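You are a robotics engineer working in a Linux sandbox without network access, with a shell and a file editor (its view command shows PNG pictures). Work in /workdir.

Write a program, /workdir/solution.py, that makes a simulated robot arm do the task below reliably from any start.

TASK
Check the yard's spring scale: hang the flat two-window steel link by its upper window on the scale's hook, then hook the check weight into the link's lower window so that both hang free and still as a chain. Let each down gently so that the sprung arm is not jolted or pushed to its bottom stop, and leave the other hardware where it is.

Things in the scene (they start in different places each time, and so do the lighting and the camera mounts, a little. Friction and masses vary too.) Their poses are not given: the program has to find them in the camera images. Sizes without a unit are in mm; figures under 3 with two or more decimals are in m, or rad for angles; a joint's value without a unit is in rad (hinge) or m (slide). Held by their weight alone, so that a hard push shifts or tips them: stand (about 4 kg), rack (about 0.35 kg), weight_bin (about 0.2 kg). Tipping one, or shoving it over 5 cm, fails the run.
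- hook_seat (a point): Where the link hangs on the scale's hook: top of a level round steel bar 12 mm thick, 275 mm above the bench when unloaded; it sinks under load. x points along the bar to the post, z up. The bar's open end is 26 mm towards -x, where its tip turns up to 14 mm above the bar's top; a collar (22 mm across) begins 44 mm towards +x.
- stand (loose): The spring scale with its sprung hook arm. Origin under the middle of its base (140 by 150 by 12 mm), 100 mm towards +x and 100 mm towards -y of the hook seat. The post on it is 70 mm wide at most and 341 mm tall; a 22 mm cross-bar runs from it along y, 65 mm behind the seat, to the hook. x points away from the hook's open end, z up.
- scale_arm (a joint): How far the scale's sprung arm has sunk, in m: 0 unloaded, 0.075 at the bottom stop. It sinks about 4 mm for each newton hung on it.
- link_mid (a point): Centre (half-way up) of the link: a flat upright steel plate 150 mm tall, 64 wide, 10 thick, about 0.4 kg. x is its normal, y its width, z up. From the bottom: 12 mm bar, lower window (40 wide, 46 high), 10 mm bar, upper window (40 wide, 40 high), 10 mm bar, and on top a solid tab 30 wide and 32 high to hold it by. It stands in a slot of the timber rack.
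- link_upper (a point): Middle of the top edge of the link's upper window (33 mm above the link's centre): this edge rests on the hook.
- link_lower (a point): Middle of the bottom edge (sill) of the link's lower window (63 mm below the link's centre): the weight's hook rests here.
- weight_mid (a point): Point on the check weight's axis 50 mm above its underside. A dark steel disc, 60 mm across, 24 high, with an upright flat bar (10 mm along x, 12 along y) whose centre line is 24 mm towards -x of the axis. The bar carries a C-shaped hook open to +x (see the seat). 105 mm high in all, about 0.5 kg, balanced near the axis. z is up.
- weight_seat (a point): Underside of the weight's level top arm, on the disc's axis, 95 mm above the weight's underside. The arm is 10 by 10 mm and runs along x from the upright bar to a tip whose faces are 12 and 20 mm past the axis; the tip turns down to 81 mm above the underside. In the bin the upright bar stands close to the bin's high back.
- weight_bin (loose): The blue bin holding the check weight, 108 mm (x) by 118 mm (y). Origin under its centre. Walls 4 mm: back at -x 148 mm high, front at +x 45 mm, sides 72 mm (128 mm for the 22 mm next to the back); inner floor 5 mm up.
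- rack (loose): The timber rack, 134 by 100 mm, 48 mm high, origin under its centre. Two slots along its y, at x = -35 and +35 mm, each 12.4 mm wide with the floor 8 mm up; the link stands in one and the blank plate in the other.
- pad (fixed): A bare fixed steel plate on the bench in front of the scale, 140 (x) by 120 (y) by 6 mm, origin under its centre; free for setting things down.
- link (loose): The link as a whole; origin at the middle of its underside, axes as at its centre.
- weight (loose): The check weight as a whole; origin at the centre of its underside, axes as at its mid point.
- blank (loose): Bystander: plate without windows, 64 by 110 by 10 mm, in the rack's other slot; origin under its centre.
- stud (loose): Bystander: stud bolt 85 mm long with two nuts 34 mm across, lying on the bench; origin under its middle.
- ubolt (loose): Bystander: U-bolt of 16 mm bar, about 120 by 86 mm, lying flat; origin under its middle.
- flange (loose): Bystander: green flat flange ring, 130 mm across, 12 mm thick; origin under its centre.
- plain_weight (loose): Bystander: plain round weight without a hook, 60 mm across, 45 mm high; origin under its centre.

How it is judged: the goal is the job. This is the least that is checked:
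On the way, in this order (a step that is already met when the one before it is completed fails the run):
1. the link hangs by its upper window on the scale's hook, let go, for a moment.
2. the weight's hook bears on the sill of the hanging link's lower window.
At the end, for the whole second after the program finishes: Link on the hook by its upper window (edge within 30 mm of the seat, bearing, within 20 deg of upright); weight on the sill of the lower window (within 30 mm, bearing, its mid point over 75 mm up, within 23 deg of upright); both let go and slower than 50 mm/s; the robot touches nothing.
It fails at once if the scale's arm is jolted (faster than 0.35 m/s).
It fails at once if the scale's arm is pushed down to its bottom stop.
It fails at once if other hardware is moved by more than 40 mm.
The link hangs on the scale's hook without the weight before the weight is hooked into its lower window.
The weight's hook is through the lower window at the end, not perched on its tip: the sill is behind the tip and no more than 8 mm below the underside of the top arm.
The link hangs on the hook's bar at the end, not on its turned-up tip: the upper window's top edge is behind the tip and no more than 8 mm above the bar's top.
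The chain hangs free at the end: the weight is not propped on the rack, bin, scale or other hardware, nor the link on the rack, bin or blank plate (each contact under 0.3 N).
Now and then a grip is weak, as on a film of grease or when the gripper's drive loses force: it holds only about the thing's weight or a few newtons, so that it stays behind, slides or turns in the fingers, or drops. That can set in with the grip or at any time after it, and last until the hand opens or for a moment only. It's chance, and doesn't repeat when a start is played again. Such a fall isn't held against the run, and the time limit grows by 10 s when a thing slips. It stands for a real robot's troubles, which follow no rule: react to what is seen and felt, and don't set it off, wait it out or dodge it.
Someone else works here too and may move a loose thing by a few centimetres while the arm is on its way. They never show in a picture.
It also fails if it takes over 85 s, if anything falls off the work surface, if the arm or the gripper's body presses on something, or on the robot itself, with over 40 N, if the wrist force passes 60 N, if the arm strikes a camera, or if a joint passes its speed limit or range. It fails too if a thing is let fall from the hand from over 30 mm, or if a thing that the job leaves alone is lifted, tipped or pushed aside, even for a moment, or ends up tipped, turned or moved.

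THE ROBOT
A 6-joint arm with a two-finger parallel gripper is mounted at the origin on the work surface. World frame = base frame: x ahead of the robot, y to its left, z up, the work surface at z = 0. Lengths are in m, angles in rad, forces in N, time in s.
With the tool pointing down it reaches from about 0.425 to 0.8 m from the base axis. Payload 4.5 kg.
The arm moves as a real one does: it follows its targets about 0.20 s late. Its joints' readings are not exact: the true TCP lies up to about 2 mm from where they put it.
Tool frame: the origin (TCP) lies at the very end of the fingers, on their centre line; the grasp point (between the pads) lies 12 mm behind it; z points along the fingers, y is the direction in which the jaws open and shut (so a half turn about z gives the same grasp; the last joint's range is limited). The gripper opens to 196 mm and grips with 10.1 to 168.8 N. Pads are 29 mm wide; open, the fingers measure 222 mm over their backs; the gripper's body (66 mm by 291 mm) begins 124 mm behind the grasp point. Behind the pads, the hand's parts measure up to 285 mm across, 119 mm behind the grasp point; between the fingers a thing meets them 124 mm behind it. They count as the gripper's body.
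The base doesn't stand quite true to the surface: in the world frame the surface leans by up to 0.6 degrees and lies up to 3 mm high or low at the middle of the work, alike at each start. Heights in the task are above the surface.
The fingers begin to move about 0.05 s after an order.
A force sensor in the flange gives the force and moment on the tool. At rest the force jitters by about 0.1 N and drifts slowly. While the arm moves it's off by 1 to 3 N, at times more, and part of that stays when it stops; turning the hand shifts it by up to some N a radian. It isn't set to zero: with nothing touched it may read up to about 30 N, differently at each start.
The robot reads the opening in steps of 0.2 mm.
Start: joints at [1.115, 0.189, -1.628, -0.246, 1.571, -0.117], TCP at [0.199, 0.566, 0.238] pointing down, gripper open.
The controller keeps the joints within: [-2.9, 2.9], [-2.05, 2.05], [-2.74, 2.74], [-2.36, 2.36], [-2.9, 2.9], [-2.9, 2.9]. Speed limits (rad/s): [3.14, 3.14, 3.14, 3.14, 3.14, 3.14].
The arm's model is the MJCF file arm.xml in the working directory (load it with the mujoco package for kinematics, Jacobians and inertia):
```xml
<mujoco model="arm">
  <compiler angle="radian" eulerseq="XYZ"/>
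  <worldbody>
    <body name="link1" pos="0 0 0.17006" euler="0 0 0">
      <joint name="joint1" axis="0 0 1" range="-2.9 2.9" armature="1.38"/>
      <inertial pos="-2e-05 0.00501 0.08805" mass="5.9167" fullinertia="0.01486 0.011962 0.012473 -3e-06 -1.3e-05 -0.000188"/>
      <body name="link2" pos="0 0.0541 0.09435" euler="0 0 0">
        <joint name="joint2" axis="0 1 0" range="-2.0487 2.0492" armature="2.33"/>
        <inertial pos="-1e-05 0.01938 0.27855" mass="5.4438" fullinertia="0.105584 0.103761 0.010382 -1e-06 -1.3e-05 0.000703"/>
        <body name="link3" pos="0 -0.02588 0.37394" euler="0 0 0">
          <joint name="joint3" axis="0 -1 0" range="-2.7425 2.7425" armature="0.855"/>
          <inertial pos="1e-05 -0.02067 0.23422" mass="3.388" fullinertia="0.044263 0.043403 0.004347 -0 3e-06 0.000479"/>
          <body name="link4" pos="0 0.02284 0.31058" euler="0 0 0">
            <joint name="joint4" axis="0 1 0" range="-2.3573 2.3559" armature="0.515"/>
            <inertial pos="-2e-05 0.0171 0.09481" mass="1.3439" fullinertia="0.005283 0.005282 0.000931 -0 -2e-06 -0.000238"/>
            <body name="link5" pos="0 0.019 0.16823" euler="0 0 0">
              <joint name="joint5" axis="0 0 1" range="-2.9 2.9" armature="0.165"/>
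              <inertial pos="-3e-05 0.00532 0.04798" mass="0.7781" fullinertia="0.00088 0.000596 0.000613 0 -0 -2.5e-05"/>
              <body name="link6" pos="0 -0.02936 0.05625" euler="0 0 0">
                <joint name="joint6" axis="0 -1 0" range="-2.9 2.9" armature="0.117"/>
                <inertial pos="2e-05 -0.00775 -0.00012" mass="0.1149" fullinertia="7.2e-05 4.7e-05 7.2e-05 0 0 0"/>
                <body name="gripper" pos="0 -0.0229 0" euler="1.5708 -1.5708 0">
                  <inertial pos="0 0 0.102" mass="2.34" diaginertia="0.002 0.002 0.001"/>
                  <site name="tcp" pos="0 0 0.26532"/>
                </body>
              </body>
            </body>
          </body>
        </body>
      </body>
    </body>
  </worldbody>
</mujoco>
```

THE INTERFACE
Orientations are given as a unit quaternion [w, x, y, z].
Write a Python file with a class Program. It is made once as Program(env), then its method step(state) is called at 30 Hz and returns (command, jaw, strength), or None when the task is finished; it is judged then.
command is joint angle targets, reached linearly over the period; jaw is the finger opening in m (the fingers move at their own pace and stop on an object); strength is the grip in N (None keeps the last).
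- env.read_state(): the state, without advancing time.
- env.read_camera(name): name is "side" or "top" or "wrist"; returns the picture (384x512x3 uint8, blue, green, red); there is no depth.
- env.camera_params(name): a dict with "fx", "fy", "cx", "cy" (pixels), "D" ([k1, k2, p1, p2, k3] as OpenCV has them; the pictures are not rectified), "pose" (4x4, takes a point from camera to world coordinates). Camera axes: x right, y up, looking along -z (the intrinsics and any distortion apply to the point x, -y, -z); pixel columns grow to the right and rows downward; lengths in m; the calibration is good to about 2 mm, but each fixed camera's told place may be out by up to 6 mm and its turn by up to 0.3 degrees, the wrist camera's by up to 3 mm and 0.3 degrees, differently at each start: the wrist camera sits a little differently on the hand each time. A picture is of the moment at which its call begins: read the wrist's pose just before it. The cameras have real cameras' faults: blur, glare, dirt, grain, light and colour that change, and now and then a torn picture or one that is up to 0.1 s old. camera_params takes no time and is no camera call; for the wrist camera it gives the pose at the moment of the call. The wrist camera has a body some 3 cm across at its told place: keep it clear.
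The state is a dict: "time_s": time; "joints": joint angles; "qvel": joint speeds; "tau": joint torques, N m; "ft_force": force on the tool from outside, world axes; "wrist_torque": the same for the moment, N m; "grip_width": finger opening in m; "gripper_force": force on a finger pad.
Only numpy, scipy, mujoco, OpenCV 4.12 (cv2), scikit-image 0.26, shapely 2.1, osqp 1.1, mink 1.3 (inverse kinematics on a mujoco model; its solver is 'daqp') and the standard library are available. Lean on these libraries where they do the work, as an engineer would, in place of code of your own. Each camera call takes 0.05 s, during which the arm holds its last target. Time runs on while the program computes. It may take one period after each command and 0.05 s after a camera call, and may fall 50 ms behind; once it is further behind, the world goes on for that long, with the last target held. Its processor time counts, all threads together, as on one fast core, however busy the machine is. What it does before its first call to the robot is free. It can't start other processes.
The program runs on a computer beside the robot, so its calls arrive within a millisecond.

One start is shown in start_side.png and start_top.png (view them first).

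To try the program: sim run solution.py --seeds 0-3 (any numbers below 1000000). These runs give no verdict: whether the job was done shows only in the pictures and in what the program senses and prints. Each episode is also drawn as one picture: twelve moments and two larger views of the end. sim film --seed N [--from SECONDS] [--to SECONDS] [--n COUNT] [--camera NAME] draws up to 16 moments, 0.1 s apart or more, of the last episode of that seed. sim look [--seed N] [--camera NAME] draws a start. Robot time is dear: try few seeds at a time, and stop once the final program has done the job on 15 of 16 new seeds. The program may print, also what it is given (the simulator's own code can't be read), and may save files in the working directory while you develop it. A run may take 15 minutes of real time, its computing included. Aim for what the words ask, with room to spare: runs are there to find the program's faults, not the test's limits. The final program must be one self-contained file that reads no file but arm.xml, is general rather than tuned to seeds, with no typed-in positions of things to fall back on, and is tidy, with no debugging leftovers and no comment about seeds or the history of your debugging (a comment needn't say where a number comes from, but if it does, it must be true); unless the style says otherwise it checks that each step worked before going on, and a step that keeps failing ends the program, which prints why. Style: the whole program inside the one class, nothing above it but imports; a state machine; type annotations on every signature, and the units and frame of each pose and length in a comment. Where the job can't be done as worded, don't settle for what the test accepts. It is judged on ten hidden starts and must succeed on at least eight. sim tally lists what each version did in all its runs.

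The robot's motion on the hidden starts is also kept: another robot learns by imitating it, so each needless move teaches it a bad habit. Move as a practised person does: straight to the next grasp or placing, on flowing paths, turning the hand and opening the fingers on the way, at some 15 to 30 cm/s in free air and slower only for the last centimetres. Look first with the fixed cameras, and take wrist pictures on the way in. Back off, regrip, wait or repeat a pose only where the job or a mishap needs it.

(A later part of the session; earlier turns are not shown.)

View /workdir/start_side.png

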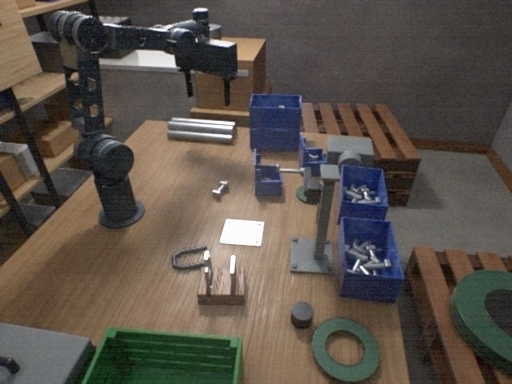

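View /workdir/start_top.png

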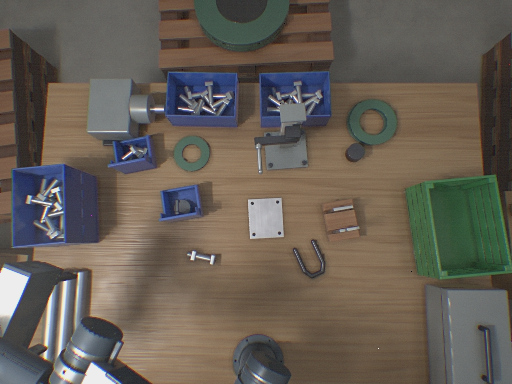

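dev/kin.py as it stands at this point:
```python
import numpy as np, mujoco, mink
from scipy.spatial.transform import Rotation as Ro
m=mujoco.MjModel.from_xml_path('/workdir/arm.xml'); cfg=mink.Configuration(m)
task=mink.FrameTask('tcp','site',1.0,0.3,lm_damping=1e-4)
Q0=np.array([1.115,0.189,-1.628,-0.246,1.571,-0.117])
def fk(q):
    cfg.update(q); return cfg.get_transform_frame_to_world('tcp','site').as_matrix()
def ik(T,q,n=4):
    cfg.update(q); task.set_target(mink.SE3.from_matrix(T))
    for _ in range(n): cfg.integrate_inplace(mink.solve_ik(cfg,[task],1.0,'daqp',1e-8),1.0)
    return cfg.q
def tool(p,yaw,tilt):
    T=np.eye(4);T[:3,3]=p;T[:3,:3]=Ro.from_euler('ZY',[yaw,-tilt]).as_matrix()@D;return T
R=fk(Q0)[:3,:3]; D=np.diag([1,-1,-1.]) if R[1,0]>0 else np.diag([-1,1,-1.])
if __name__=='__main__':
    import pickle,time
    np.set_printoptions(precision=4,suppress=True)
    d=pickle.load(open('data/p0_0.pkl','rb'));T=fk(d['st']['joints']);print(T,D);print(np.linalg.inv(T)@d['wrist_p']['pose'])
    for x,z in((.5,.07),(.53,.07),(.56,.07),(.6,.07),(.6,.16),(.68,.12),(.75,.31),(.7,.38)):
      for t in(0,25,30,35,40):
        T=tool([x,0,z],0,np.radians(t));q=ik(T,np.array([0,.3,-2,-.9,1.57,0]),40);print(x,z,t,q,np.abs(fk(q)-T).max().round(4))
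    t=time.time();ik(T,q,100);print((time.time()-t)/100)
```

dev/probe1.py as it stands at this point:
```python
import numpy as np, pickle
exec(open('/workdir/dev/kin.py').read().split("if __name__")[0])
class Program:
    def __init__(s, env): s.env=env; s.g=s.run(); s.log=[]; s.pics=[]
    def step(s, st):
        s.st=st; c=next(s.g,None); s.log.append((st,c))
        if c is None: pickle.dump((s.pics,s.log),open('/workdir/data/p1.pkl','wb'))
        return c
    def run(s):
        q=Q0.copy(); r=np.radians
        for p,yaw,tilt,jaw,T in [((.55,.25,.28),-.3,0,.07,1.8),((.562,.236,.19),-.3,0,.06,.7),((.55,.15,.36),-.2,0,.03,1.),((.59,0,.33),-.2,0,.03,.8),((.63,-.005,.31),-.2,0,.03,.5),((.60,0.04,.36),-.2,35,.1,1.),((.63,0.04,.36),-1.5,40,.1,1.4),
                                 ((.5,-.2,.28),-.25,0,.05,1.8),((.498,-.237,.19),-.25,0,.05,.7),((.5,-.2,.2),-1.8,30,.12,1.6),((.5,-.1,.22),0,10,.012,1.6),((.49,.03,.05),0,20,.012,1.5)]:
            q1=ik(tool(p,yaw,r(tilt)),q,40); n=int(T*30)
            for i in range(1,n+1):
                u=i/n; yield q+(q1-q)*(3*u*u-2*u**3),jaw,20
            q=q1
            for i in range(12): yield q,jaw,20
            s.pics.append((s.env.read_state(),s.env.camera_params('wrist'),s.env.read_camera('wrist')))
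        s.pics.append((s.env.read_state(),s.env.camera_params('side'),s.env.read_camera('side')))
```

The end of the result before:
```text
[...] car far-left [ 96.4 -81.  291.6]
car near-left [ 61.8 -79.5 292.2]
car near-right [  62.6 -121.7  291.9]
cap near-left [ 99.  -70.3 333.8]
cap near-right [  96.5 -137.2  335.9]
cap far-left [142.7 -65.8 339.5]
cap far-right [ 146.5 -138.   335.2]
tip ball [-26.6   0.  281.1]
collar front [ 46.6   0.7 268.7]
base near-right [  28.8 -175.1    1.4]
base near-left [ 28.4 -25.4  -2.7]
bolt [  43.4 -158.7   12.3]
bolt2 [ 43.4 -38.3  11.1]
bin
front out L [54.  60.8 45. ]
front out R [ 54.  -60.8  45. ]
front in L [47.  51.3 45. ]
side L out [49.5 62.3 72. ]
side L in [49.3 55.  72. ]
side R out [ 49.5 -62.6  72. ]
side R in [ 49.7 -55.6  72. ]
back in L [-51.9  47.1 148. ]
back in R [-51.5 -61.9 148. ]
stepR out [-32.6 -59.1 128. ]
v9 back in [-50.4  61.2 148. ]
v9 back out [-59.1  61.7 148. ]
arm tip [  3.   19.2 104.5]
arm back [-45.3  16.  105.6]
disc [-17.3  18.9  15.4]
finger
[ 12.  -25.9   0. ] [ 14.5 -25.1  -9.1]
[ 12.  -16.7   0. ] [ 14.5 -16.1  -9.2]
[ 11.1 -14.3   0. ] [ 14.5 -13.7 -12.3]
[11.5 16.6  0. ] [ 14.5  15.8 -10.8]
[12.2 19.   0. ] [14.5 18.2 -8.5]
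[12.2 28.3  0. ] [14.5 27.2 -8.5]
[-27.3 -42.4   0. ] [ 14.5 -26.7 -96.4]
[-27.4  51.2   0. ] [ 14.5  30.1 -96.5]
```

```bash
cd /workdir; cat > dev/fing.py <<'E'
import pickle,cv2,numpy as np,sys
sys.path.insert(0,'dev'); from kin import *
np.set_printoptions(precision=2,suppress=True,linewidth=200)
P,L=pickle.load(open('/workdir/data/p1.pkl','rb'))
for st,p,_ in P[:12]:
    X=np.linalg.inv(fk(st['joints']))@p['pose'];print(X[:3,3]*1000,Ro.from_matrix(X[:3,:3]).as_euler('xyz',degrees=True))
I=[]
for k in range(12):
    w=pickle.load(open(f'data/p0_{k}.pkl','rb'))['wrist'][0]
    I.append(cv2.resize(np.hstack([w[175:285,0:125],w[175:285,387:]]),None,fx=2.5,fy=2.5,interpolation=cv2.INTER_CUBIC))
cv2.imwrite('pics/a.png',np.vstack([np.hstack(I[i:i+3]) for i in (0,3,6,9)]))
E
python dev/fing.py
```

View /workdir/pics/a.png

```text
[  78.95   -2.46 -245.13] [167.45   0.06  90.01]
[  78.97   -2.45 -245.1 ] [167.44   0.06  90.02]
[  78.95   -2.45 -245.13] [167.45   0.06  90.01]
[  78.99   -2.42 -245.09] [167.44   0.06  90.02]
[  78.97   -2.42 -245.12] [167.45   0.06  90.02]
[  78.94   -2.45 -245.07] [167.44   0.07  90.01]
[  78.97   -2.42 -245.17] [167.45   0.06  90.02]
[  78.97   -2.46 -245.08] [167.44   0.06  90.01]
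[  78.97   -2.43 -245.08] [167.44   0.07  90.02]
[  78.97   -2.44 -245.15] [167.45   0.06  90.01]
[  78.96   -2.43 -245.07] [167.44   0.06  90.01]
[  78.98   -2.43 -245.14] [167.45   0.07  90.02]
```

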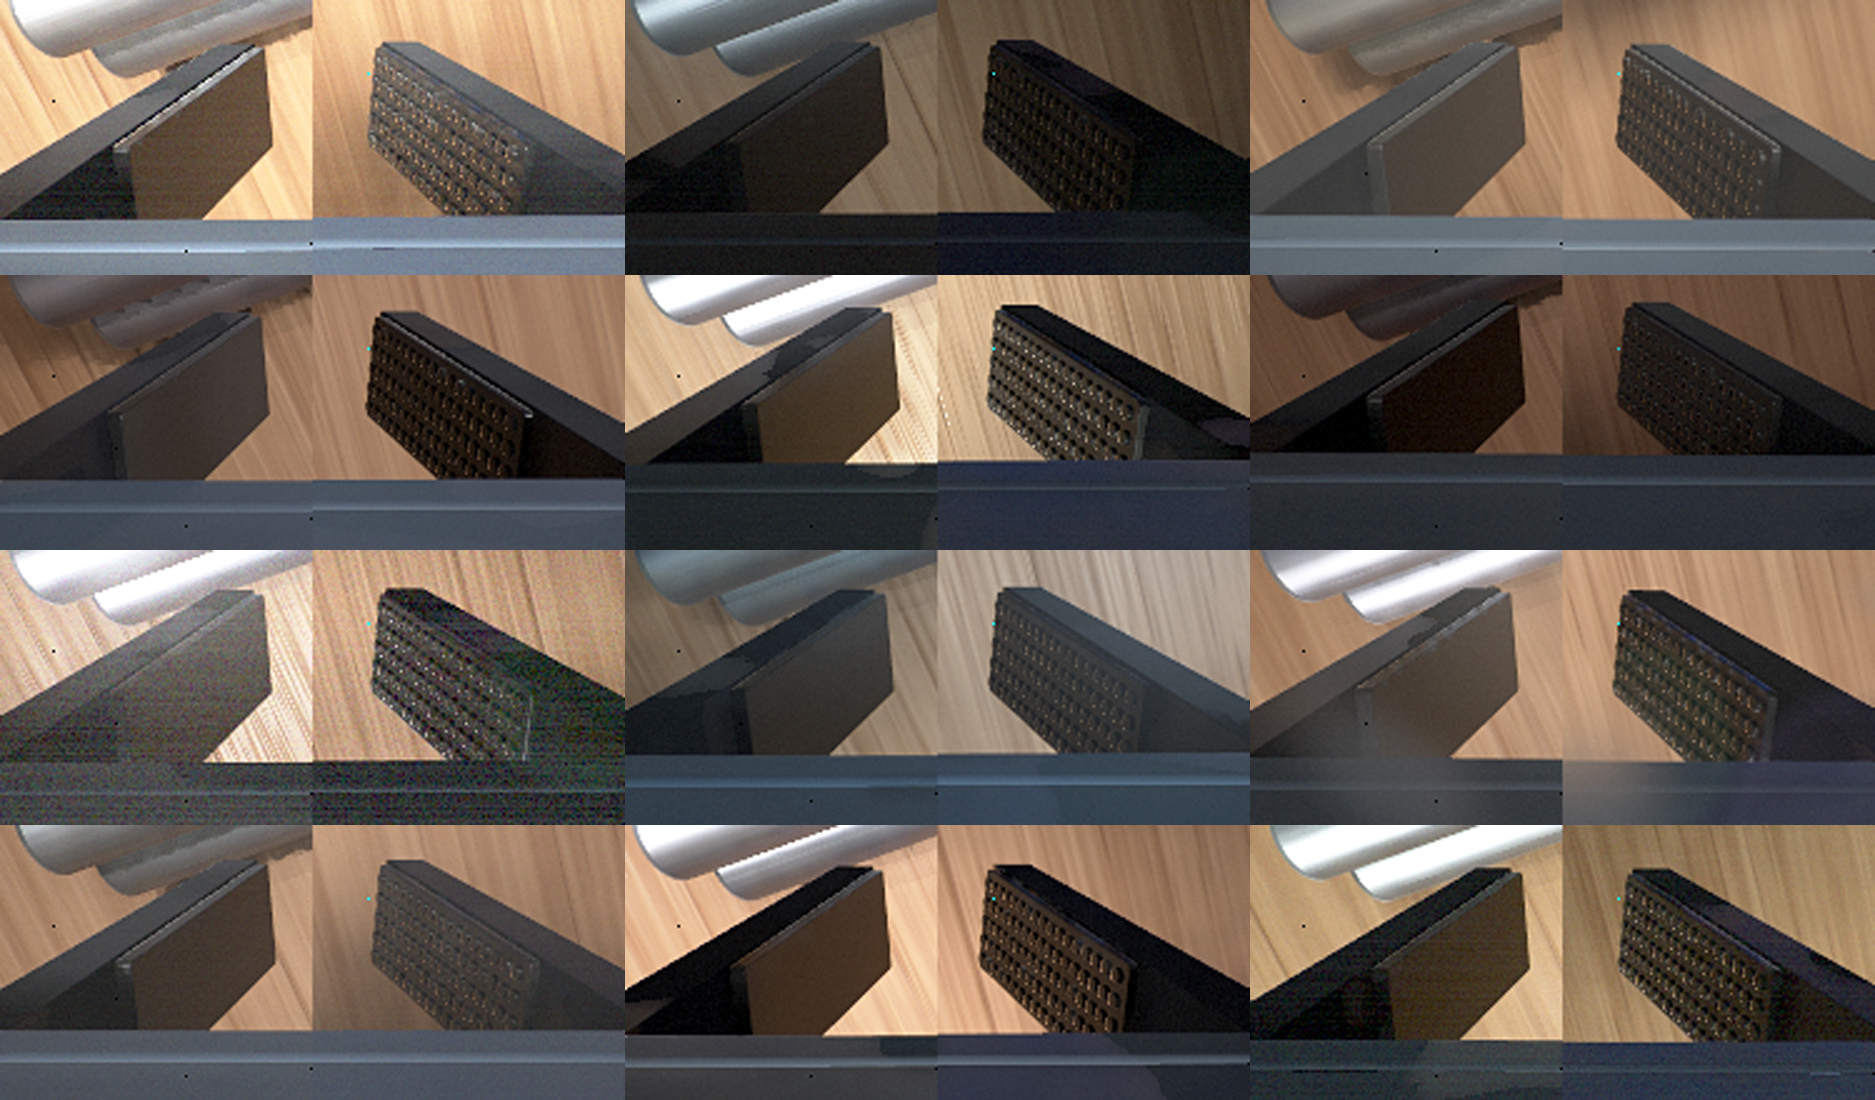

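```bash
cd /workdir; mkdir -p src; cat > src/0_head.py <<'E'
from collections import deque
from collections.abc import Callable, Generator, Sequence
from itertools import product
from types import SimpleNamespace

import cv2
import mink
import mujoco
import numpy as np
from scipy.spatial.transform import Rotation


class Program:
E
cat > src/5_vision.py <<'E'
    # ------------------------------------------------------------------ pictures

    def _view(self, camera: str, image: np.ndarray, params: dict, hand: np.ndarray,
              opening: float) -> SimpleNamespace:
        """Edge maps of a picture. hand: TCP pose in the world; opening: jaw width, m."""
        matrix = np.array([[params["fx"], 0, params["cx"]], [0, params["fy"], params["cy"]], [0, 0, 1]])
        place = params["pose"]  # camera in the world
        if camera == "wrist":
            place = hand @ self.mount_fix @ np.linalg.inv(hand) @ place
        view = SimpleNamespace(eye=place[:3, 3], hand=hand,  # eye: world, m
                               proj=matrix @ np.diag([1, -1, -1]) @ np.linalg.inv(place)[:3])
        if np.any(params["D"]):
            image = cv2.undistort(image, matrix, np.asarray(params["D"]))
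        tone = np.sqrt(np.arange(256, dtype=np.float32) + 20)
        smooth = cv2.GaussianBlur(cv2.LUT(image, tone), (0, 0), 0.9 if camera == "wrist" else 0.6)
        gx, gy = cv2.Scharr(smooth, -1, 1, 0), cv2.Scharr(smooth, -1, 0, 1)
        xx, yy, xy = (cv2.transform(a * b, np.ones((1, 3))) for a, b in ((gx, gx), (gy, gy), (gx, gy)))
        view.clear = np.ones(xx.shape, np.float32)  # 0 where the hand is in the picture
        for box in self._hand_boxes(opening):
            corners = self._project(view, self._apply(hand, np.array(list(product(*box)))))
            cv2.fillConvexPoly(view.clear, cv2.convexHull(corners.round().astype(np.int32)), 0.0)
        # Gradient directions are kept as doubled angles, so an edge counts whichever side is brighter.
        view.edges = cv2.merge([xx - yy, 2 * xy])
        energy = xx + yy
        floor = 4 * np.median(energy[::4, ::4][view.clear[::4, ::4] > 0]) + 20
        view.sharp = view.edges * (view.clear / (energy + np.float32(floor)))[..., None]
        view.soft = cv2.GaussianBlur(view.sharp, (0, 0), 1.5 if camera == "wrist" else 0.5)
        return view

    @staticmethod
    def _project(view: SimpleNamespace, points: np.ndarray) -> np.ndarray:
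        """Pixels of points (world, m)."""
        rays = points @ view.proj[:, :3].T + view.proj[:, 3]
        return rays[..., :2] / np.maximum(rays[..., 2:], 0.005)

    @staticmethod
    def _sample(image: np.ndarray, pixels: np.ndarray) -> np.ndarray:
        """Interpolated values of an image on a 2-D array of pixels; 0 outside it."""
        return cv2.remap(image, np.ascontiguousarray(pixels, np.float32), None, cv2.INTER_LINEAR)

    def _outline(self, view: SimpleNamespace, name: str, pose: np.ndarray,
                 behind: Sequence[str] = ()) -> SimpleNamespace:
        """Edge points (world, m) of a shape at pose (world) that neither it nor the `behind` things hide."""
        shape = self.shapes[name]
        points, along = self._apply(pose, shape.points), shape.along @ pose[:3, :3].T
        sight = view.eye - points
        across = np.cross(along, sight / np.linalg.norm(sight, axis=1, keepdims=True))
        sine = np.linalg.norm(across, axis=1) + 1e-9
        points = points + across * (shape.radius / sine)[:, None]
        seen = sine > 0.25
        for boxes, frame in [(shape.boxes, pose)] + [(self.shapes[n].boxes, self.pose[n]) for n in behind]:
            inverse = np.linalg.inv(frame)
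            start = self._apply(inverse, points).T[:, None]
            ray = self._apply(inverse, view.eye)[:, None, None] - start + 1e-12
            low = (boxes[..., 0].T[..., None] + 2e-4 - start) / ray
            high = (boxes[..., 1].T[..., None] - 2e-4 - start) / ray
            enter, leave = np.minimum(low, high).max(0), np.maximum(low, high).min(0)
            seen &= ~((enter < leave) & (leave > 0)).any(0)
        points, along = points[seen], along[seen]
        pixels = self._project(view, points)
        run = self._project(view, points + 1e-3 * along) - pixels
        angle = np.arctan2(run[:, 0], -run[:, 1])
        return SimpleNamespace(points=points, pixels=pixels, weight=sine[seen],
                               normal=np.stack([np.cos(angle), np.sin(angle)], 1),
                               doubled=np.stack([np.cos(2 * angle), np.sin(2 * angle)], 1))

    def _support(self, view: SimpleNamespace, name: str, pose: np.ndarray, behind: Sequence[str] = ()) -> float:
        """How well the picture's edges follow a shape at pose (world): 0 by chance, 1 at best."""
        line = self._outline(view, name, pose, behind)
        if len(line.points) < 10:
            return 0.0
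        match = (self._sample(view.sharp, line.pixels[None])[0] * line.doubled).sum(1)
        shown = self._sample(view.clear, line.pixels[None])[0] @ line.weight
        return float(match @ line.weight / max(shown, 0.35 * line.weight.sum()))

    def _search(self, view: SimpleNamespace, name: str, guess: np.ndarray, span: Sequence[float], cell: float,
                turns: Sequence[float], keep: int, behind: Sequence[str] = ()) -> list[tuple[float, np.ndarray]]:
        """Best (score, world pose) pairs on a level grid about guess (world).

        span: half-widths along world x and y, m; cell: grid step, m; turns: about the vertical, rad.
        """
        dx, dy = np.meshgrid(*(np.arange(-s, s + cell / 2, cell) for s in span), indexing="ij")
        shifts = (view.proj[:, :2] @ np.stack([dx.ravel(), dy.ravel()])).astype(np.float32)
        found = []
        for turn in turns:
            pose = self._turned(guess, turn)
            line = self._outline(view, name, pose, behind)
            if len(line.points) < 10:
                continue
            length = np.cumsum(line.weight)
            some = np.searchsorted(length, np.linspace(0, length[-1], self.SEARCH_POINTS, endpoint=False))
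            rays = (line.points[some] @ view.proj[:, :3].T + view.proj[:, 3]).astype(np.float32)
            u, v, depth = (rays[:, i, None] + shifts[i] for i in range(3))
            match = cv2.remap(view.soft, u / depth, v / depth, cv2.INTER_LINEAR).reshape(len(some), -1)
            both = line.doubled[some].T.astype(np.float32) @ match / len(some)
            score = (both[0, ::2] + both[1, 1::2]).reshape(dx.shape)
            peaks = np.flatnonzero(score == cv2.dilate(score, np.ones((5, 5))))
            for i in peaks[np.argsort(-score.flat[peaks])[:keep]]:
                found.append((float(score.flat[i]), self._frame(dx.flat[i], dy.flat[i]) @ pose))
        best: list[tuple[float, np.ndarray]] = []
        for score, pose in sorted(found, key=lambda pair: -pair[0]):
            if len(best) < keep and not any(self._near(pose, other, 2.5 * cell, 0.2) for _, other in best):
                best.append((score, pose))
        return best

    def _refine(self, view: SimpleNamespace, name: str, guess: np.ndarray, slack: Sequence[float],
                behind: Sequence[str] = (), reaches: Sequence[float] = (4, 3, 2, 2)) -> np.ndarray:
        """Pull a shape from guess (world) onto the picture's edges; returns its world pose.

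        slack: expected error along and about the shape's own axes, m and rad; reaches: pixels per round.
        """
        change = np.zeros(6)
        pose = guess
        for reach in reaches:
            line = self._outline(view, name, pose, behind)
            if len(line.points) < 10:
                break
            steps = np.arange(-reach - 1, reach + 2)
            comb = line.pixels[:, None] + steps[None, :, None] * line.normal[:, None]
            strength = np.sqrt(np.maximum((self._sample(view.edges, comb) * line.doubled[:, None]).sum(2), 0))
            trust = np.maximum((self._sample(view.sharp, comb) * line.doubled[:, None]).sum(2), 0)[:, 1:-1]
            left, middle, right = strength[:, :-2], strength[:, 1:-1], strength[:, 2:]
            ridge = (middle > left) & (middle >= right)
            pick = np.arange(len(comb)), (ridge * middle * np.exp(-(steps[1:-1] / reach) ** 2)).argmax(1)
            bend = np.minimum((left - 2 * middle + right)[pick], -1e-6)
            miss = steps[1:-1][pick[1]] + np.clip(0.5 * (left - right)[pick] / bend, -0.5, 0.5)
            weight = (ridge * trust ** 2)[pick] * line.weight / (1 + (miss / (0.4 * reach)) ** 2)
            depth = line.points @ view.proj[2, :3] + view.proj[2, 3]
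            pull = line.normal @ view.proj[:2, :3] - np.outer((line.normal * line.pixels).sum(1), view.proj[2, :3])
            pull /= depth[:, None]  # pixels along the normal per m in the world
            twist = np.cross(line.points - pose[:3, 3], pull)
            jacobian = np.hstack([pull @ guess[:3, :3], twist @ guess[:3, :3]]) * slack
            weighted = jacobian.T * weight
            change += np.linalg.solve(weighted @ jacobian + np.eye(6), weighted @ miss - change)
            pose = guess @ self._frame(*(change * slack))
        return pose

    # ------------------------------------------------------------------ shapes

    @classmethod
    def _make_shapes(cls) -> dict[str, SimpleNamespace]:
        """Edge models, each in mm in its thing's own frame ("scale" and "hook": the unloaded hook seat)."""
        link = [(-5, 5, -32, -20, 0, 118), (-5, 5, 20, 32, 0, 118), (-5, 5, -20, 20, 0, 12),
                (-5, 5, -20, 20, 58, 68), (-5, 5, -20, 20, 108, 118), (-5, 5, -15, 15, 118, 150)]
        rack = [(-67, -41.2, -50, 50, 8, 48), (-28.8, 28.8, -50, 50, 8, 48), (41.2, 67, -50, 50, 8, 48),
                (-67, 67, -50, 50, 0, 8)]
        plates = [(-40, -30, -32, 32, 8, 118)] + [np.add(box, (35, 35, 0, 0, 8, 8)) for box in link]
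        arm = [(54, 76, -116, 11, -17, 5), (61, 97, -122, -78, -30, 20)]
        stand = [(30, 170, -175, -25, -275, -263), (100, 140, -122, -78, -263, 54), (94, 146, -135, -65, 54, 66)]
        hook = [(-26, 0, -6, 44, 0, -6, 6), (44, 0, -6, 54, 0, -6, 11)]
        walls = [(-58, -51, -59, 59, 0, 148), (48, 55, -59, 59, 0, 45), (-51, 48, -55, 55, 0, 5),
                 (-51, 52, 55, 61, 0, 72), (-51, 52, -61, -55, 0, 72),
                 (-51, -32, 55, 61, 72, 128), (-51, -32, -61, -55, 72, 128)]
        weight = [(-29, -19, -6, 6, 24, 105), (-19, 20, -5, 5, 95, 105), (12, 20, -5, 5, 81, 95)]
        return {"link": cls._shape(2.5, link),
                "rack": cls._shape(6, rack),
                "full_rack": cls._shape(6, rack + plates),
                "hook": cls._shape(3, arm, hook, [(-26, 0, 8, 6)]),
                "scale": cls._shape(8, arm + stand, hook),
                "bin": cls._shape(7, walls),
                "weight": cls._shape(2.5, weight, rings=[(0, 0, 24, 30)]),
                "pad": cls._shape(6, [(-70, 70, -60, 60, 0, 6)])}

    @staticmethod
    def _shape(pitch: float, boxes: Sequence = (), rods: Sequence = (), rings: Sequence = ()) -> SimpleNamespace:
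        """Points every `pitch` along a shape's edges. Takes mm and gives m, both in the shape's frame.

        boxes: (x0, x1, y0, y1, z0, z1); rods: (start, end, radius); rings: level circles (centre, radius).
        """
        def spread(length: float) -> np.ndarray:
            count = max(1, round(length / pitch))
            return (np.arange(count) + 0.5) / count

        solid = np.array(boxes, float).reshape(-1, 3, 2)
        rows = []  # point, direction of the edge, signed radius of a round bar
        for box, axis in product(solid, range(3)):
            a, b, c = np.roll(np.eye(3), -axis, axis=0)
            low, high = a @ box
            for at_b, at_c, share in product(b @ box, c @ box, spread(high - low)):
                point = a * (low + share * (high - low)) + b * at_b + c * at_c
                around = np.array([point + i * b + j * c for i, j in product((-0.1, 0.1), repeat=2)])[:, None]
                filled = ((around >= solid[..., 0]) & (around <= solid[..., 1])).all(2).any(1)
                if filled.sum() % 2:  # a corner, not a seam between flush boxes
                    rows.append([*point, *a, 0])
        for rod in np.array(rods, float):
            run = rod[3:6] - rod[:3]
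            length = np.linalg.norm(run)
            for share, radius in product(spread(length), sorted({rod[6], -rod[6]})):
                rows.append([*(rod[:3] + share * run), *(run / length), radius])
        for x, y, z, radius in rings:
            for angle in 2 * np.pi * spread(2 * np.pi * radius):
                cos, sin = np.cos(angle), np.sin(angle)
                rows.append([x + radius * cos, y + radius * sin, z, -sin, cos, 0, 0])
        table = np.array(rows)
        return SimpleNamespace(points=table[:, :3] / 1000, along=table[:, 3:6], radius=table[:, 6] / 1000,
                               boxes=solid / 1000)

    @classmethod
    def _finger_shape(cls, opening: float) -> SimpleNamespace:
        """The fingers' outline as the wrist camera sees it (tool frame, mm). opening: m."""
        lines = [(14.5, 11.3, -2, 14.5, 13, -80), (14.5, 2, 0, 14.5, 11, 0),
                 (-13, 0, -0.5, 13, 0, -0.5), (-14, 0, -2, -14, 0, -35)]
        half = 500 * opening
        return cls._shape(2, rods=[(x0, side * (half + y0), z0, x1, side * (half + y1), z1, 0)
                                   for (x0, y0, z0, x1, y1, z1), side in product(lines, (-1, 1))])

    @staticmethod
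    def _hand_boxes(opening: float) -> np.ndarray:
        """Bounds (box, axis, low/high) of the gripper's body and fingers, tool frame, m. opening: m."""
        inner, outer = opening / 2 - 0.002, opening / 2 + 0.016
        return np.array([[(-0.033, 0.033), (-0.146, 0.146), (-0.235, -0.131)],
                         [(-0.017, 0.017), (inner, outer), (-0.131, 0.002)],
                         [(-0.017, 0.017), (-outer, -inner), (-0.131, 0.002)]])

    # ------------------------------------------------------------------ geometry

    @staticmethod
    def _frame(x: float = 0, y: float = 0, z: float = 0, roll: float = 0, pitch: float = 0,
               yaw: float = 0) -> np.ndarray:
        """Pose from a shift (m) and turns (rad) about the x, y and z axes of its parent frame."""
        pose = np.eye(4)
        pose[:3, :3] = Rotation.from_euler("xyz", (roll, pitch, yaw)).as_matrix()
        pose[:3, 3] = x, y, z
        return pose

    @staticmethod
    def _apply(pose: np.ndarray, points: np.ndarray) -> np.ndarray:
        """Points (m) taken from a pose's own frame to its parent frame."""
        return points @ pose[:3, :3].T + pose[:3, 3]

    @classmethod
    def _turned(cls, pose: np.ndarray, turn: float) -> np.ndarray:
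        """A world pose turned on the spot about the vertical by `turn` rad."""
        turned = cls._frame(yaw=turn) @ pose
        turned[:3, 3] = pose[:3, 3]
        return turned

    @staticmethod
    def _near(a: np.ndarray, b: np.ndarray, distance: float, angle: float) -> bool:
        """Whether two poses in the same frame agree within `distance` m and `angle` rad."""
        return bool(np.linalg.norm(a[:3, 3] - b[:3, 3]) < distance
                    and (a[:3, :3] * b[:3, :3]).sum() > 1 + 2 * np.cos(angle))

    @staticmethod
    def _yaw(pose: np.ndarray) -> float:
        """Heading of a world pose, rad, taken from its y axis so that pitch does not matter."""
        return float(np.arctan2(-pose[0, 1], pose[1, 1]))
E
cat > dev/vt.py <<'E'
import pickle,sys,time; sys.path.insert(0,'/workdir/dev'); from kin import fk
exec(open('/workdir/src/0_head.py').read()+"    SEARCH_POINTS=90\n"+open('/workdir/src/5_vision.py').read())
cv2.setNumThreads(1)
np.set_printoptions(precision=1,suppress=True,linewidth=200)
p=Program();p.shapes=p._make_shapes();p.mount_fix=np.eye(4);p.pose={}
def draw(img,v,name,pose,k,behind=(),col=(0,0,255)):
    for u in p._outline(v,name,pose,behind).pixels: cv2.circle(img,tuple(((u+.5)*k-.5).round().astype(int).tolist()),1,col,-1)
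def f(T): return f"{T[:3,3]*1000} {Rotation.from_matrix(T[:3,:3]).as_euler('xyz',degrees=True)}"
if __name__=='__main__':
  I=[]
  for k in range(12):
    d=pickle.load(open(f'data/p0_{k}.pkl','rb'));H=fk(d['st']['joints']);t=time.time()
    top,side=[p._view(n,d[n][0],d[n+'_p'],H,.196) for n in('top','side')];print('seed',k,round(time.time()-t,3))
    img=cv2.resize(d['top'][0],None,fx=2.5,fy=2.5)
    for name,c in(('full_rack',(.55,0,0)),('bin',(.55,0,0)),('pad',(.55,0,0)),('scale',(.6,0,.275))):
        t=time.time();turns=np.radians(np.arange(-32,33,8))
        if name=='full_rack':turns=np.r_[turns,turns+np.pi]
        c=p._search(top,name,p._frame(*c),(.16,.40),.005,turns,5);r=[]
        for s,T in c:
            T=p._refine(top,name,T,(.005,.005,0,0,0,.07),reaches=(2,1,1));s2=p._support(top,name,T)
            s3=p._search(side,name,T,(.016,.016),.002,[0],1)[0][0];r.append((s2+s3,s,s2,s3,T))
        r.sort(key=lambda a:-a[0]);print(' ',name,f(r[0][4]),' | '.join('%.2f %.2f %.2f (%d%s)'%(*a[1:4],1000*np.linalg.norm(a[4][:3,3]-r[0][4][:3,3]),'f' if a[4][0,0]*r[0][4][0,0]<0 else '') for a in r),round(time.time()-t,3))
        draw(img,top,name,r[0][4],2.5)
    I.append(img[230:620,360:930])
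  cv2.imwrite('pics/a.png',np.vstack([np.hstack(I[i:i+3]) for i in (0,3,6,9)]))
E
OMP_NUM_THREADS=1 python dev/vt.py
```

View /workdir/pics/a.png

```text
seed 0 0.014
  full_rack [530.4 249.8   0. ] [  0.   0. -19.] 0.42 0.54 0.41 (0) | 0.41 0.55 0.36 (0f) | 0.27 0.29 0.29 (10) | 0.28 0.33 0.14 (505) | 0.28 0.28 0.17 (506f) 0.172
  bin [ 511.1 -256.3    0. ] [  0.    0.  -10.3] 0.61 0.69 0.58 (0) | 0.43 0.54 0.42 (3) | 0.34 0.31 0.29 (50) | 0.34 0.37 0.17 (291) | 0.40 0.40 0.06 (288) 0.081
  pad [491.5  33.4   0. ] [0.  0.  3.9] 0.73 0.94 0.74 (0) | 0.50 0.56 0.45 (305) | 0.37 0.43 0.58 (20) | 0.44 0.46 0.35 (304) | 0.35 0.39 0.40 (298) 0.07
  scale [655.2  -5.1 275. ] [  0.    0.  -15.1] 0.56 0.59 0.60 (0) | 0.41 0.44 0.54 (12) | 0.31 0.34 0.47 (12) | 0.23 0.23 0.47 (31) | 0.23 0.21 0.10 (235) 0.081
seed 1 0.011
  full_rack [ 504.9 -290.2    0. ] [   0.     0.  -178.3] 0.53 0.54 0.49 (0) | 0.53 0.51 0.44 (0f) | 0.30 0.36 0.33 (0) | 0.33 0.35 0.15 (583f) | 0.31 0.31 0.15 (584f) 0.175
  bin [491.8 296.6   0. ] [ 0.   0.  -1.8] 0.69 0.72 0.62 (0) | 0.34 0.32 0.47 (6) | 0.35 0.34 0.42 (3) | 0.41 0.45 0.17 (296) | 0.42 0.45 0.10 (298) 0.085
  pad [478.3   0.7   0. ] [ 0.   0.  -1.3] 0.86 0.94 0.76 (0) | 0.45 0.50 0.60 (21) | 0.41 0.41 0.38 (311) | 0.55 0.54 0.25 (316) | 0.41 0.37 0.26 (315) 0.074
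  scale [596.   27.9 275. ] [ 0.   0.  14.4] 0.50 0.56 0.51 (0) | 0.27 0.26 0.40 (23) | 0.26 0.27 0.36 (18) | 0.20 0.16 0.34 (25) | 0.20 0.21 0.08 (283) 0.081
seed 2 0.008
  full_rack [503.8 285.7   0. ] [  0.    0.  -14.5] 0.46 0.55 0.49 (0) | 0.47 0.56 0.41 (0f) | 0.32 0.38 0.34 (33) | 0.39 0.39 0.30 (33f) | 0.29 0.28 0.06 (276) 0.154
  bin [ 494.1 -268.6    0. ] [0.  0.  5.7] 0.60 0.67 0.63 (0) | 0.34 0.37 0.40 (5) | 0.37 0.40 0.14 (289) | 0.33 0.34 0.14 (285) | 0.26 0.26 0.11 (226) 0.077
  pad [490.3  19.9   0. ] [ 0.   0.  -7.6] 0.83 0.88 0.82 (0) | 0.40 0.35 0.61 (271) | 0.41 0.43 0.45 (303) | 0.40 0.42 0.46 (120) | 0.44 0.48 0.36 (301) 0.068
  scale [641.5  -2.  275. ] [  0.    0.  -13.9] 0.41 0.48 0.66 (0) | 0.43 0.47 0.62 (12) | 0.24 0.25 0.45 (28) | 0.20 0.19 0.48 (34) | 0.21 0.26 0.40 (16) 0.079
seed 3 0.008
  full_rack [500.9 276.2   0. ] [  0.    0.  179.5] 0.38 0.49 0.32 (0) | 0.36 0.45 0.27 (0f) | 0.30 0.37 0.32 (20) | 0.30 0.34 0.10 (575f) | 0.30 0.17 0.08 (294) 0.158
  bin [ 524.2 -300.     0. ] [ 0.   0.  16.5] 0.69 0.70 0.63 (0) | 0.37 0.37 0.40 (1) | 0.46 0.44 0.16 (290) | 0.34 0.33 0.15 (245) | 0.46 0.35 0.11 (294) 0.079
  pad [476.4  -8.1   0. ] [ 0.   0.  -5.9] 0.81 0.94 0.72 (0) | 0.44 0.41 0.58 (257) | 0.44 0.38 0.58 (268) | 0.52 0.45 0.35 (309) | 0.42 0.43 0.34 (307) 0.067
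  scale [601.8 -36.2 275. ] [0.  0.  1.8] 0.59 0.62 0.56 (0) | 0.44 0.53 0.49 (12) | 0.26 0.24 0.34 (26) | 0.23 0.17 0.34 (22) | 0.24 0.10 0.05 (260) 0.079
seed 4 0.008
  full_rack [535.1 271.6   0. ] [  0.    0.  171.5] 0.45 0.52 0.29 (0) | 0.40 0.47 0.31 (0f) | 0.27 0.30 0.26 (542) | 0.28 0.38 0.11 (549f) | 0.28 0.25 0.21 (68f) 0.16
  bin [ 523.1 -285.2    0. ] [ 0.   0.  17.3] 0.74 0.74 0.58 (0) | 0.42 0.38 0.31 (3) | 0.36 0.37 0.26 (11) | 0.44 0.45 0.15 (250) | 0.47 0.46 0.07 (255) 0.081
  pad [484.2 -34.8   0. ] [0.  0.  0.4] 0.89 0.94 0.53 (0) | 0.60 0.59 0.43 (267) | 0.54 0.42 0.52 (220) | 0.48 0.40 0.34 (23) | 0.48 0.42 0.18 (264) 0.068
  scale [611.4  58.3 275. ] [ 0.   0.  -5.5] 0.48 0.62 0.44 (0) | 0.53 0.62 0.44 (7) | 0.30 0.34 0.33 (24) | 0.30 0.32 0.26 (18) | 0.24 0.23 0.08 (76) 0.079
seed 5 0.008
  full_rack [501.  299.1   0. ] [  0.    0.  -10.6] 0.43 0.53 0.45 (0) | 0.44 0.53 0.39 (0f) | 0.35 0.41 0.34 (25f) | 0.34 0.44 0.16 (551f) | 0.33 0.41 0.17 (550) 0.16
  bin [ 474.5 -250.     0. ] [ 0.   0.  13.6] 0.73 0.78 0.53 (0) | 0.45 0.46 0.31 (7) | 0.36 0.30 0.29 (44) | 0.45 0.43 0.13 (240) | 0.42 0.41 0.14 (240) 0.079
  pad [475.9  -8.3   0. ] [ 0.  0. -8.] 0.87 0.93 0.29 (0) | 0.60 0.53 0.39 (253) | 0.39 0.40 0.36 (252) | 0.47 0.46 0.30 (21) | 0.39 0.40 0.29 (247) 0.067
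  scale [644.5  43.5 275. ] [ 0.   0.  -7.1] 0.56 0.58 0.56 (0) | 0.42 0.41 0.52 (13) | 0.33 0.37 0.48 (14) | 0.25 0.14 0.40 (38) | 0.30 0.26 0.29 (44) 0.079
seed 6 0.008
  full_rack [469.9 295.7   0. ] [ 0.   0.  11.3] 0.28 0.34 0.33 (0) | 0.30 0.30 0.32 (4f) | 0.27 0.30 0.28 (602) | 0.27 0.30 0.20 (580) | 0.25 0.24 0.10 (602f) 0.156
  bin [ 520.1 -295.6    0. ] [ 0.   0.  10.9] 0.57 0.62 0.68 (0) | 0.36 0.30 0.40 (4) | 0.31 0.33 0.13 (300) | 0.35 0.35 0.07 (307) | 0.23 0.25 0.14 (278) 0.075
  pad [494.4   9.2   0. ] [ 0.   0.  -2.5] 0.78 0.91 0.76 (0) | 0.36 0.41 0.53 (23) | 0.54 0.55 0.26 (323) | 0.35 0.34 0.38 (320) | 0.41 0.35 0.26 (340) 0.064
  scale [630.8 -10.9 275. ] [ 0.   0.  -5.5] 0.35 0.45 0.61 (0) | 0.37 0.42 0.56 (8) | 0.18 0.18 0.37 (21) | 0.17 0.15 0.39 (23) | 0.18 0.11 0.11 (84) 0.074
seed 7 0.007
  full_rack [ 528.1 -278.2    0. ] [ 0.   0.  -8.6] 0.32 0.39 0.52 (0) | 0.32 0.39 0.20 (543f) | 0.33 0.36 0.18 (544) | 0.31 0.36 0.16 (546) | 0.32 0.35 0.06 (542) 0.159
  bin [490.9 270.6   0. ] [0.  0.  1.5] 0.66 0.72 0.75 (0) | 0.43 0.44 0.42 (9) | 0.39 0.41 0.20 (241) | 0.42 0.43 0.13 (247) | 0.33 0.32 0.14 (238) 0.082
  pad [483.4  28.8   0. ] [0.  0.  5.7] 0.82 0.94 0.72 (0) | 0.46 0.46 0.63 (240) | 0.55 0.56 0.50 (252) | 0.44 0.44 0.46 (232) | 0.47 0.48 0.35 (303) 0.07
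  scale [642.6  53.5 275. ] [ 0.   0.  -7.6] 0.51 0.57 0.49 (0) | 0.38 0.46 0.48 (14) | 0.35 0.43 0.48 (14) | 0.23 0.16 0.11 (356) | 0.24 0.15 0.05 (201) 0.081
seed 8 0.008
  full_rack [484.4 256.2   0. ] [  0.   0. 170.] 0.44 0.58 0.42 (0) | 0.43 0.58 0.42 (0f) | 0.31 0.33 0.43 (13f) | 0.29 0.28 0.25 (10) | 0.30 0.32 0.19 (527f) 0.157
  bin [ 479.7 -279.9    0. ] [ 0.  0. -2.] 0.65 0.68 0.61 (0) | 0.40 0.41 0.39 (10) | 0.44 0.45 0.10 (270) | 0.38 0.37 0.17 (271) | 0.34 0.37 0.14 (307) 0.074
  pad [492.9 -11.2   0. ] [ 0.   0.  -2.2] 0.82 0.95 0.83 (0) | 0.41 0.50 0.48 (221) | 0.48 0.46 0.50 (28) | 0.54 0.52 0.41 (282) | 0.44 0.52 0.37 (277) 0.064
  scale [600.9  34.6 275. ] [0. 0. 8.] 0.56 0.57 0.56 (0) | 0.34 0.41 0.43 (12) | 0.25 0.23 0.13 (163) | 0.23 0.17 0.14 (159) | 0.21 0.15 0.09 (197) 0.075
seed 9 0.008
  full_rack [475.1 295.1   0. ] [  0.    0.  162.6] 0.28 0.41 0.43 (0) | 0.28 0.40 0.35 (0f) | 0.26 0.34 0.35 (16f) | 0.21 0.29 0.22 (580) | 0.20 0.26 0.21 (580f) 0.156
  bin [ 478.4 -275.3    0. ] [0.  0.  9.7] 0.51 0.54 0.53 (0) | 0.31 0.31 0.41 (4) | 0.26 0.21 0.41 (51) | 0.25 0.28 0.17 (311) | 0.26 0.28 0.17 (276) 0.08
  pad [494.3  37.6   0. ] [0.  0.  7.2] 0.56 0.69 0.85 (0) | 0.28 0.27 0.81 (21) | 0.44 0.41 0.42 (326) | 0.27 0.32 0.33 (322) | 0.27 0.23 -0.03 (367) 0.068
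  scale [626.8 -34.5 275. ] [0.  0.  7.4] 0.35 0.41 0.54 (0) | 0.22 0.26 0.49 (16) | 0.19 0.15 0.36 (37) | 0.20 0.18 0.10 (94) | 0.18 0.15 0.11 (109) 0.078
seed 10 0.008
  full_rack [ 524.8 -255.9    0. ] [0.  0.  9.5] 0.51 0.56 0.46 (0) | 0.51 0.58 0.42 (0f) | 0.29 0.31 0.23 (533) | 0.28 0.31 0.22 (531f) | 0.29 0.27 -0.00 (530) 0.173
  bin [509.5 276.5   0. ] [ 0.   0.  14.6] 0.64 0.65 0.60 (0) | 0.38 0.35 0.40 (10) | 0.39 0.43 0.20 (251) | 0.35 0.37 0.14 (537) | 0.42 0.39 0.05 (260) 0.082
  pad [476.1  24.4   0. ] [0.  0.  5.4] 0.82 0.94 0.84 (0) | 0.48 0.45 0.46 (275) | 0.50 0.46 0.43 (278) | 0.42 0.42 0.36 (274) | 0.40 0.43 0.20 (300) 0.072
  scale [637.7   1.6 275. ] [ 0.   0.  -9.7] 0.47 0.52 0.59 (0) | 0.44 0.49 0.58 (10) | 0.26 0.25 0.45 (22) | 0.23 0.23 0.36 (24) | 0.21 0.15 0.04 (282) 0.082
seed 11 0.008
  full_rack [ 530.1 -270.1    0. ] [   0.     0.  -179.4] 0.43 0.48 0.44 (0) | 0.35 0.44 0.44 (0f) | 0.32 0.36 0.19 (533f) | 0.31 0.35 0.19 (536) | 0.31 0.32 0.03 (525f) 0.156
  bin [514.7 265.4   0. ] [ 0.   0.  14.6] 0.65 0.70 0.66 (0) | 0.44 0.48 0.49 (0) | 0.36 0.28 0.37 (125) | 0.42 0.41 0.22 (240) | 0.48 0.38 0.10 (240) 0.073
  pad [472.2  31.5   0. ] [ 0.   0.  -6.2] 0.81 0.92 0.80 (0) | 0.43 0.49 0.63 (261) | 0.58 0.54 0.54 (255) | 0.52 0.44 0.63 (269) | 0.43 0.49 0.56 (233) 0.062
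  scale [627.9  18.1 275. ] [  0.    0.  -14.6] 0.56 0.63 0.53 (0) | 0.37 0.54 0.58 (8) | 0.25 0.23 0.31 (34) | 0.23 0.25 0.12 (248) | 0.25 0.16 0.05 (164) 0.075
```

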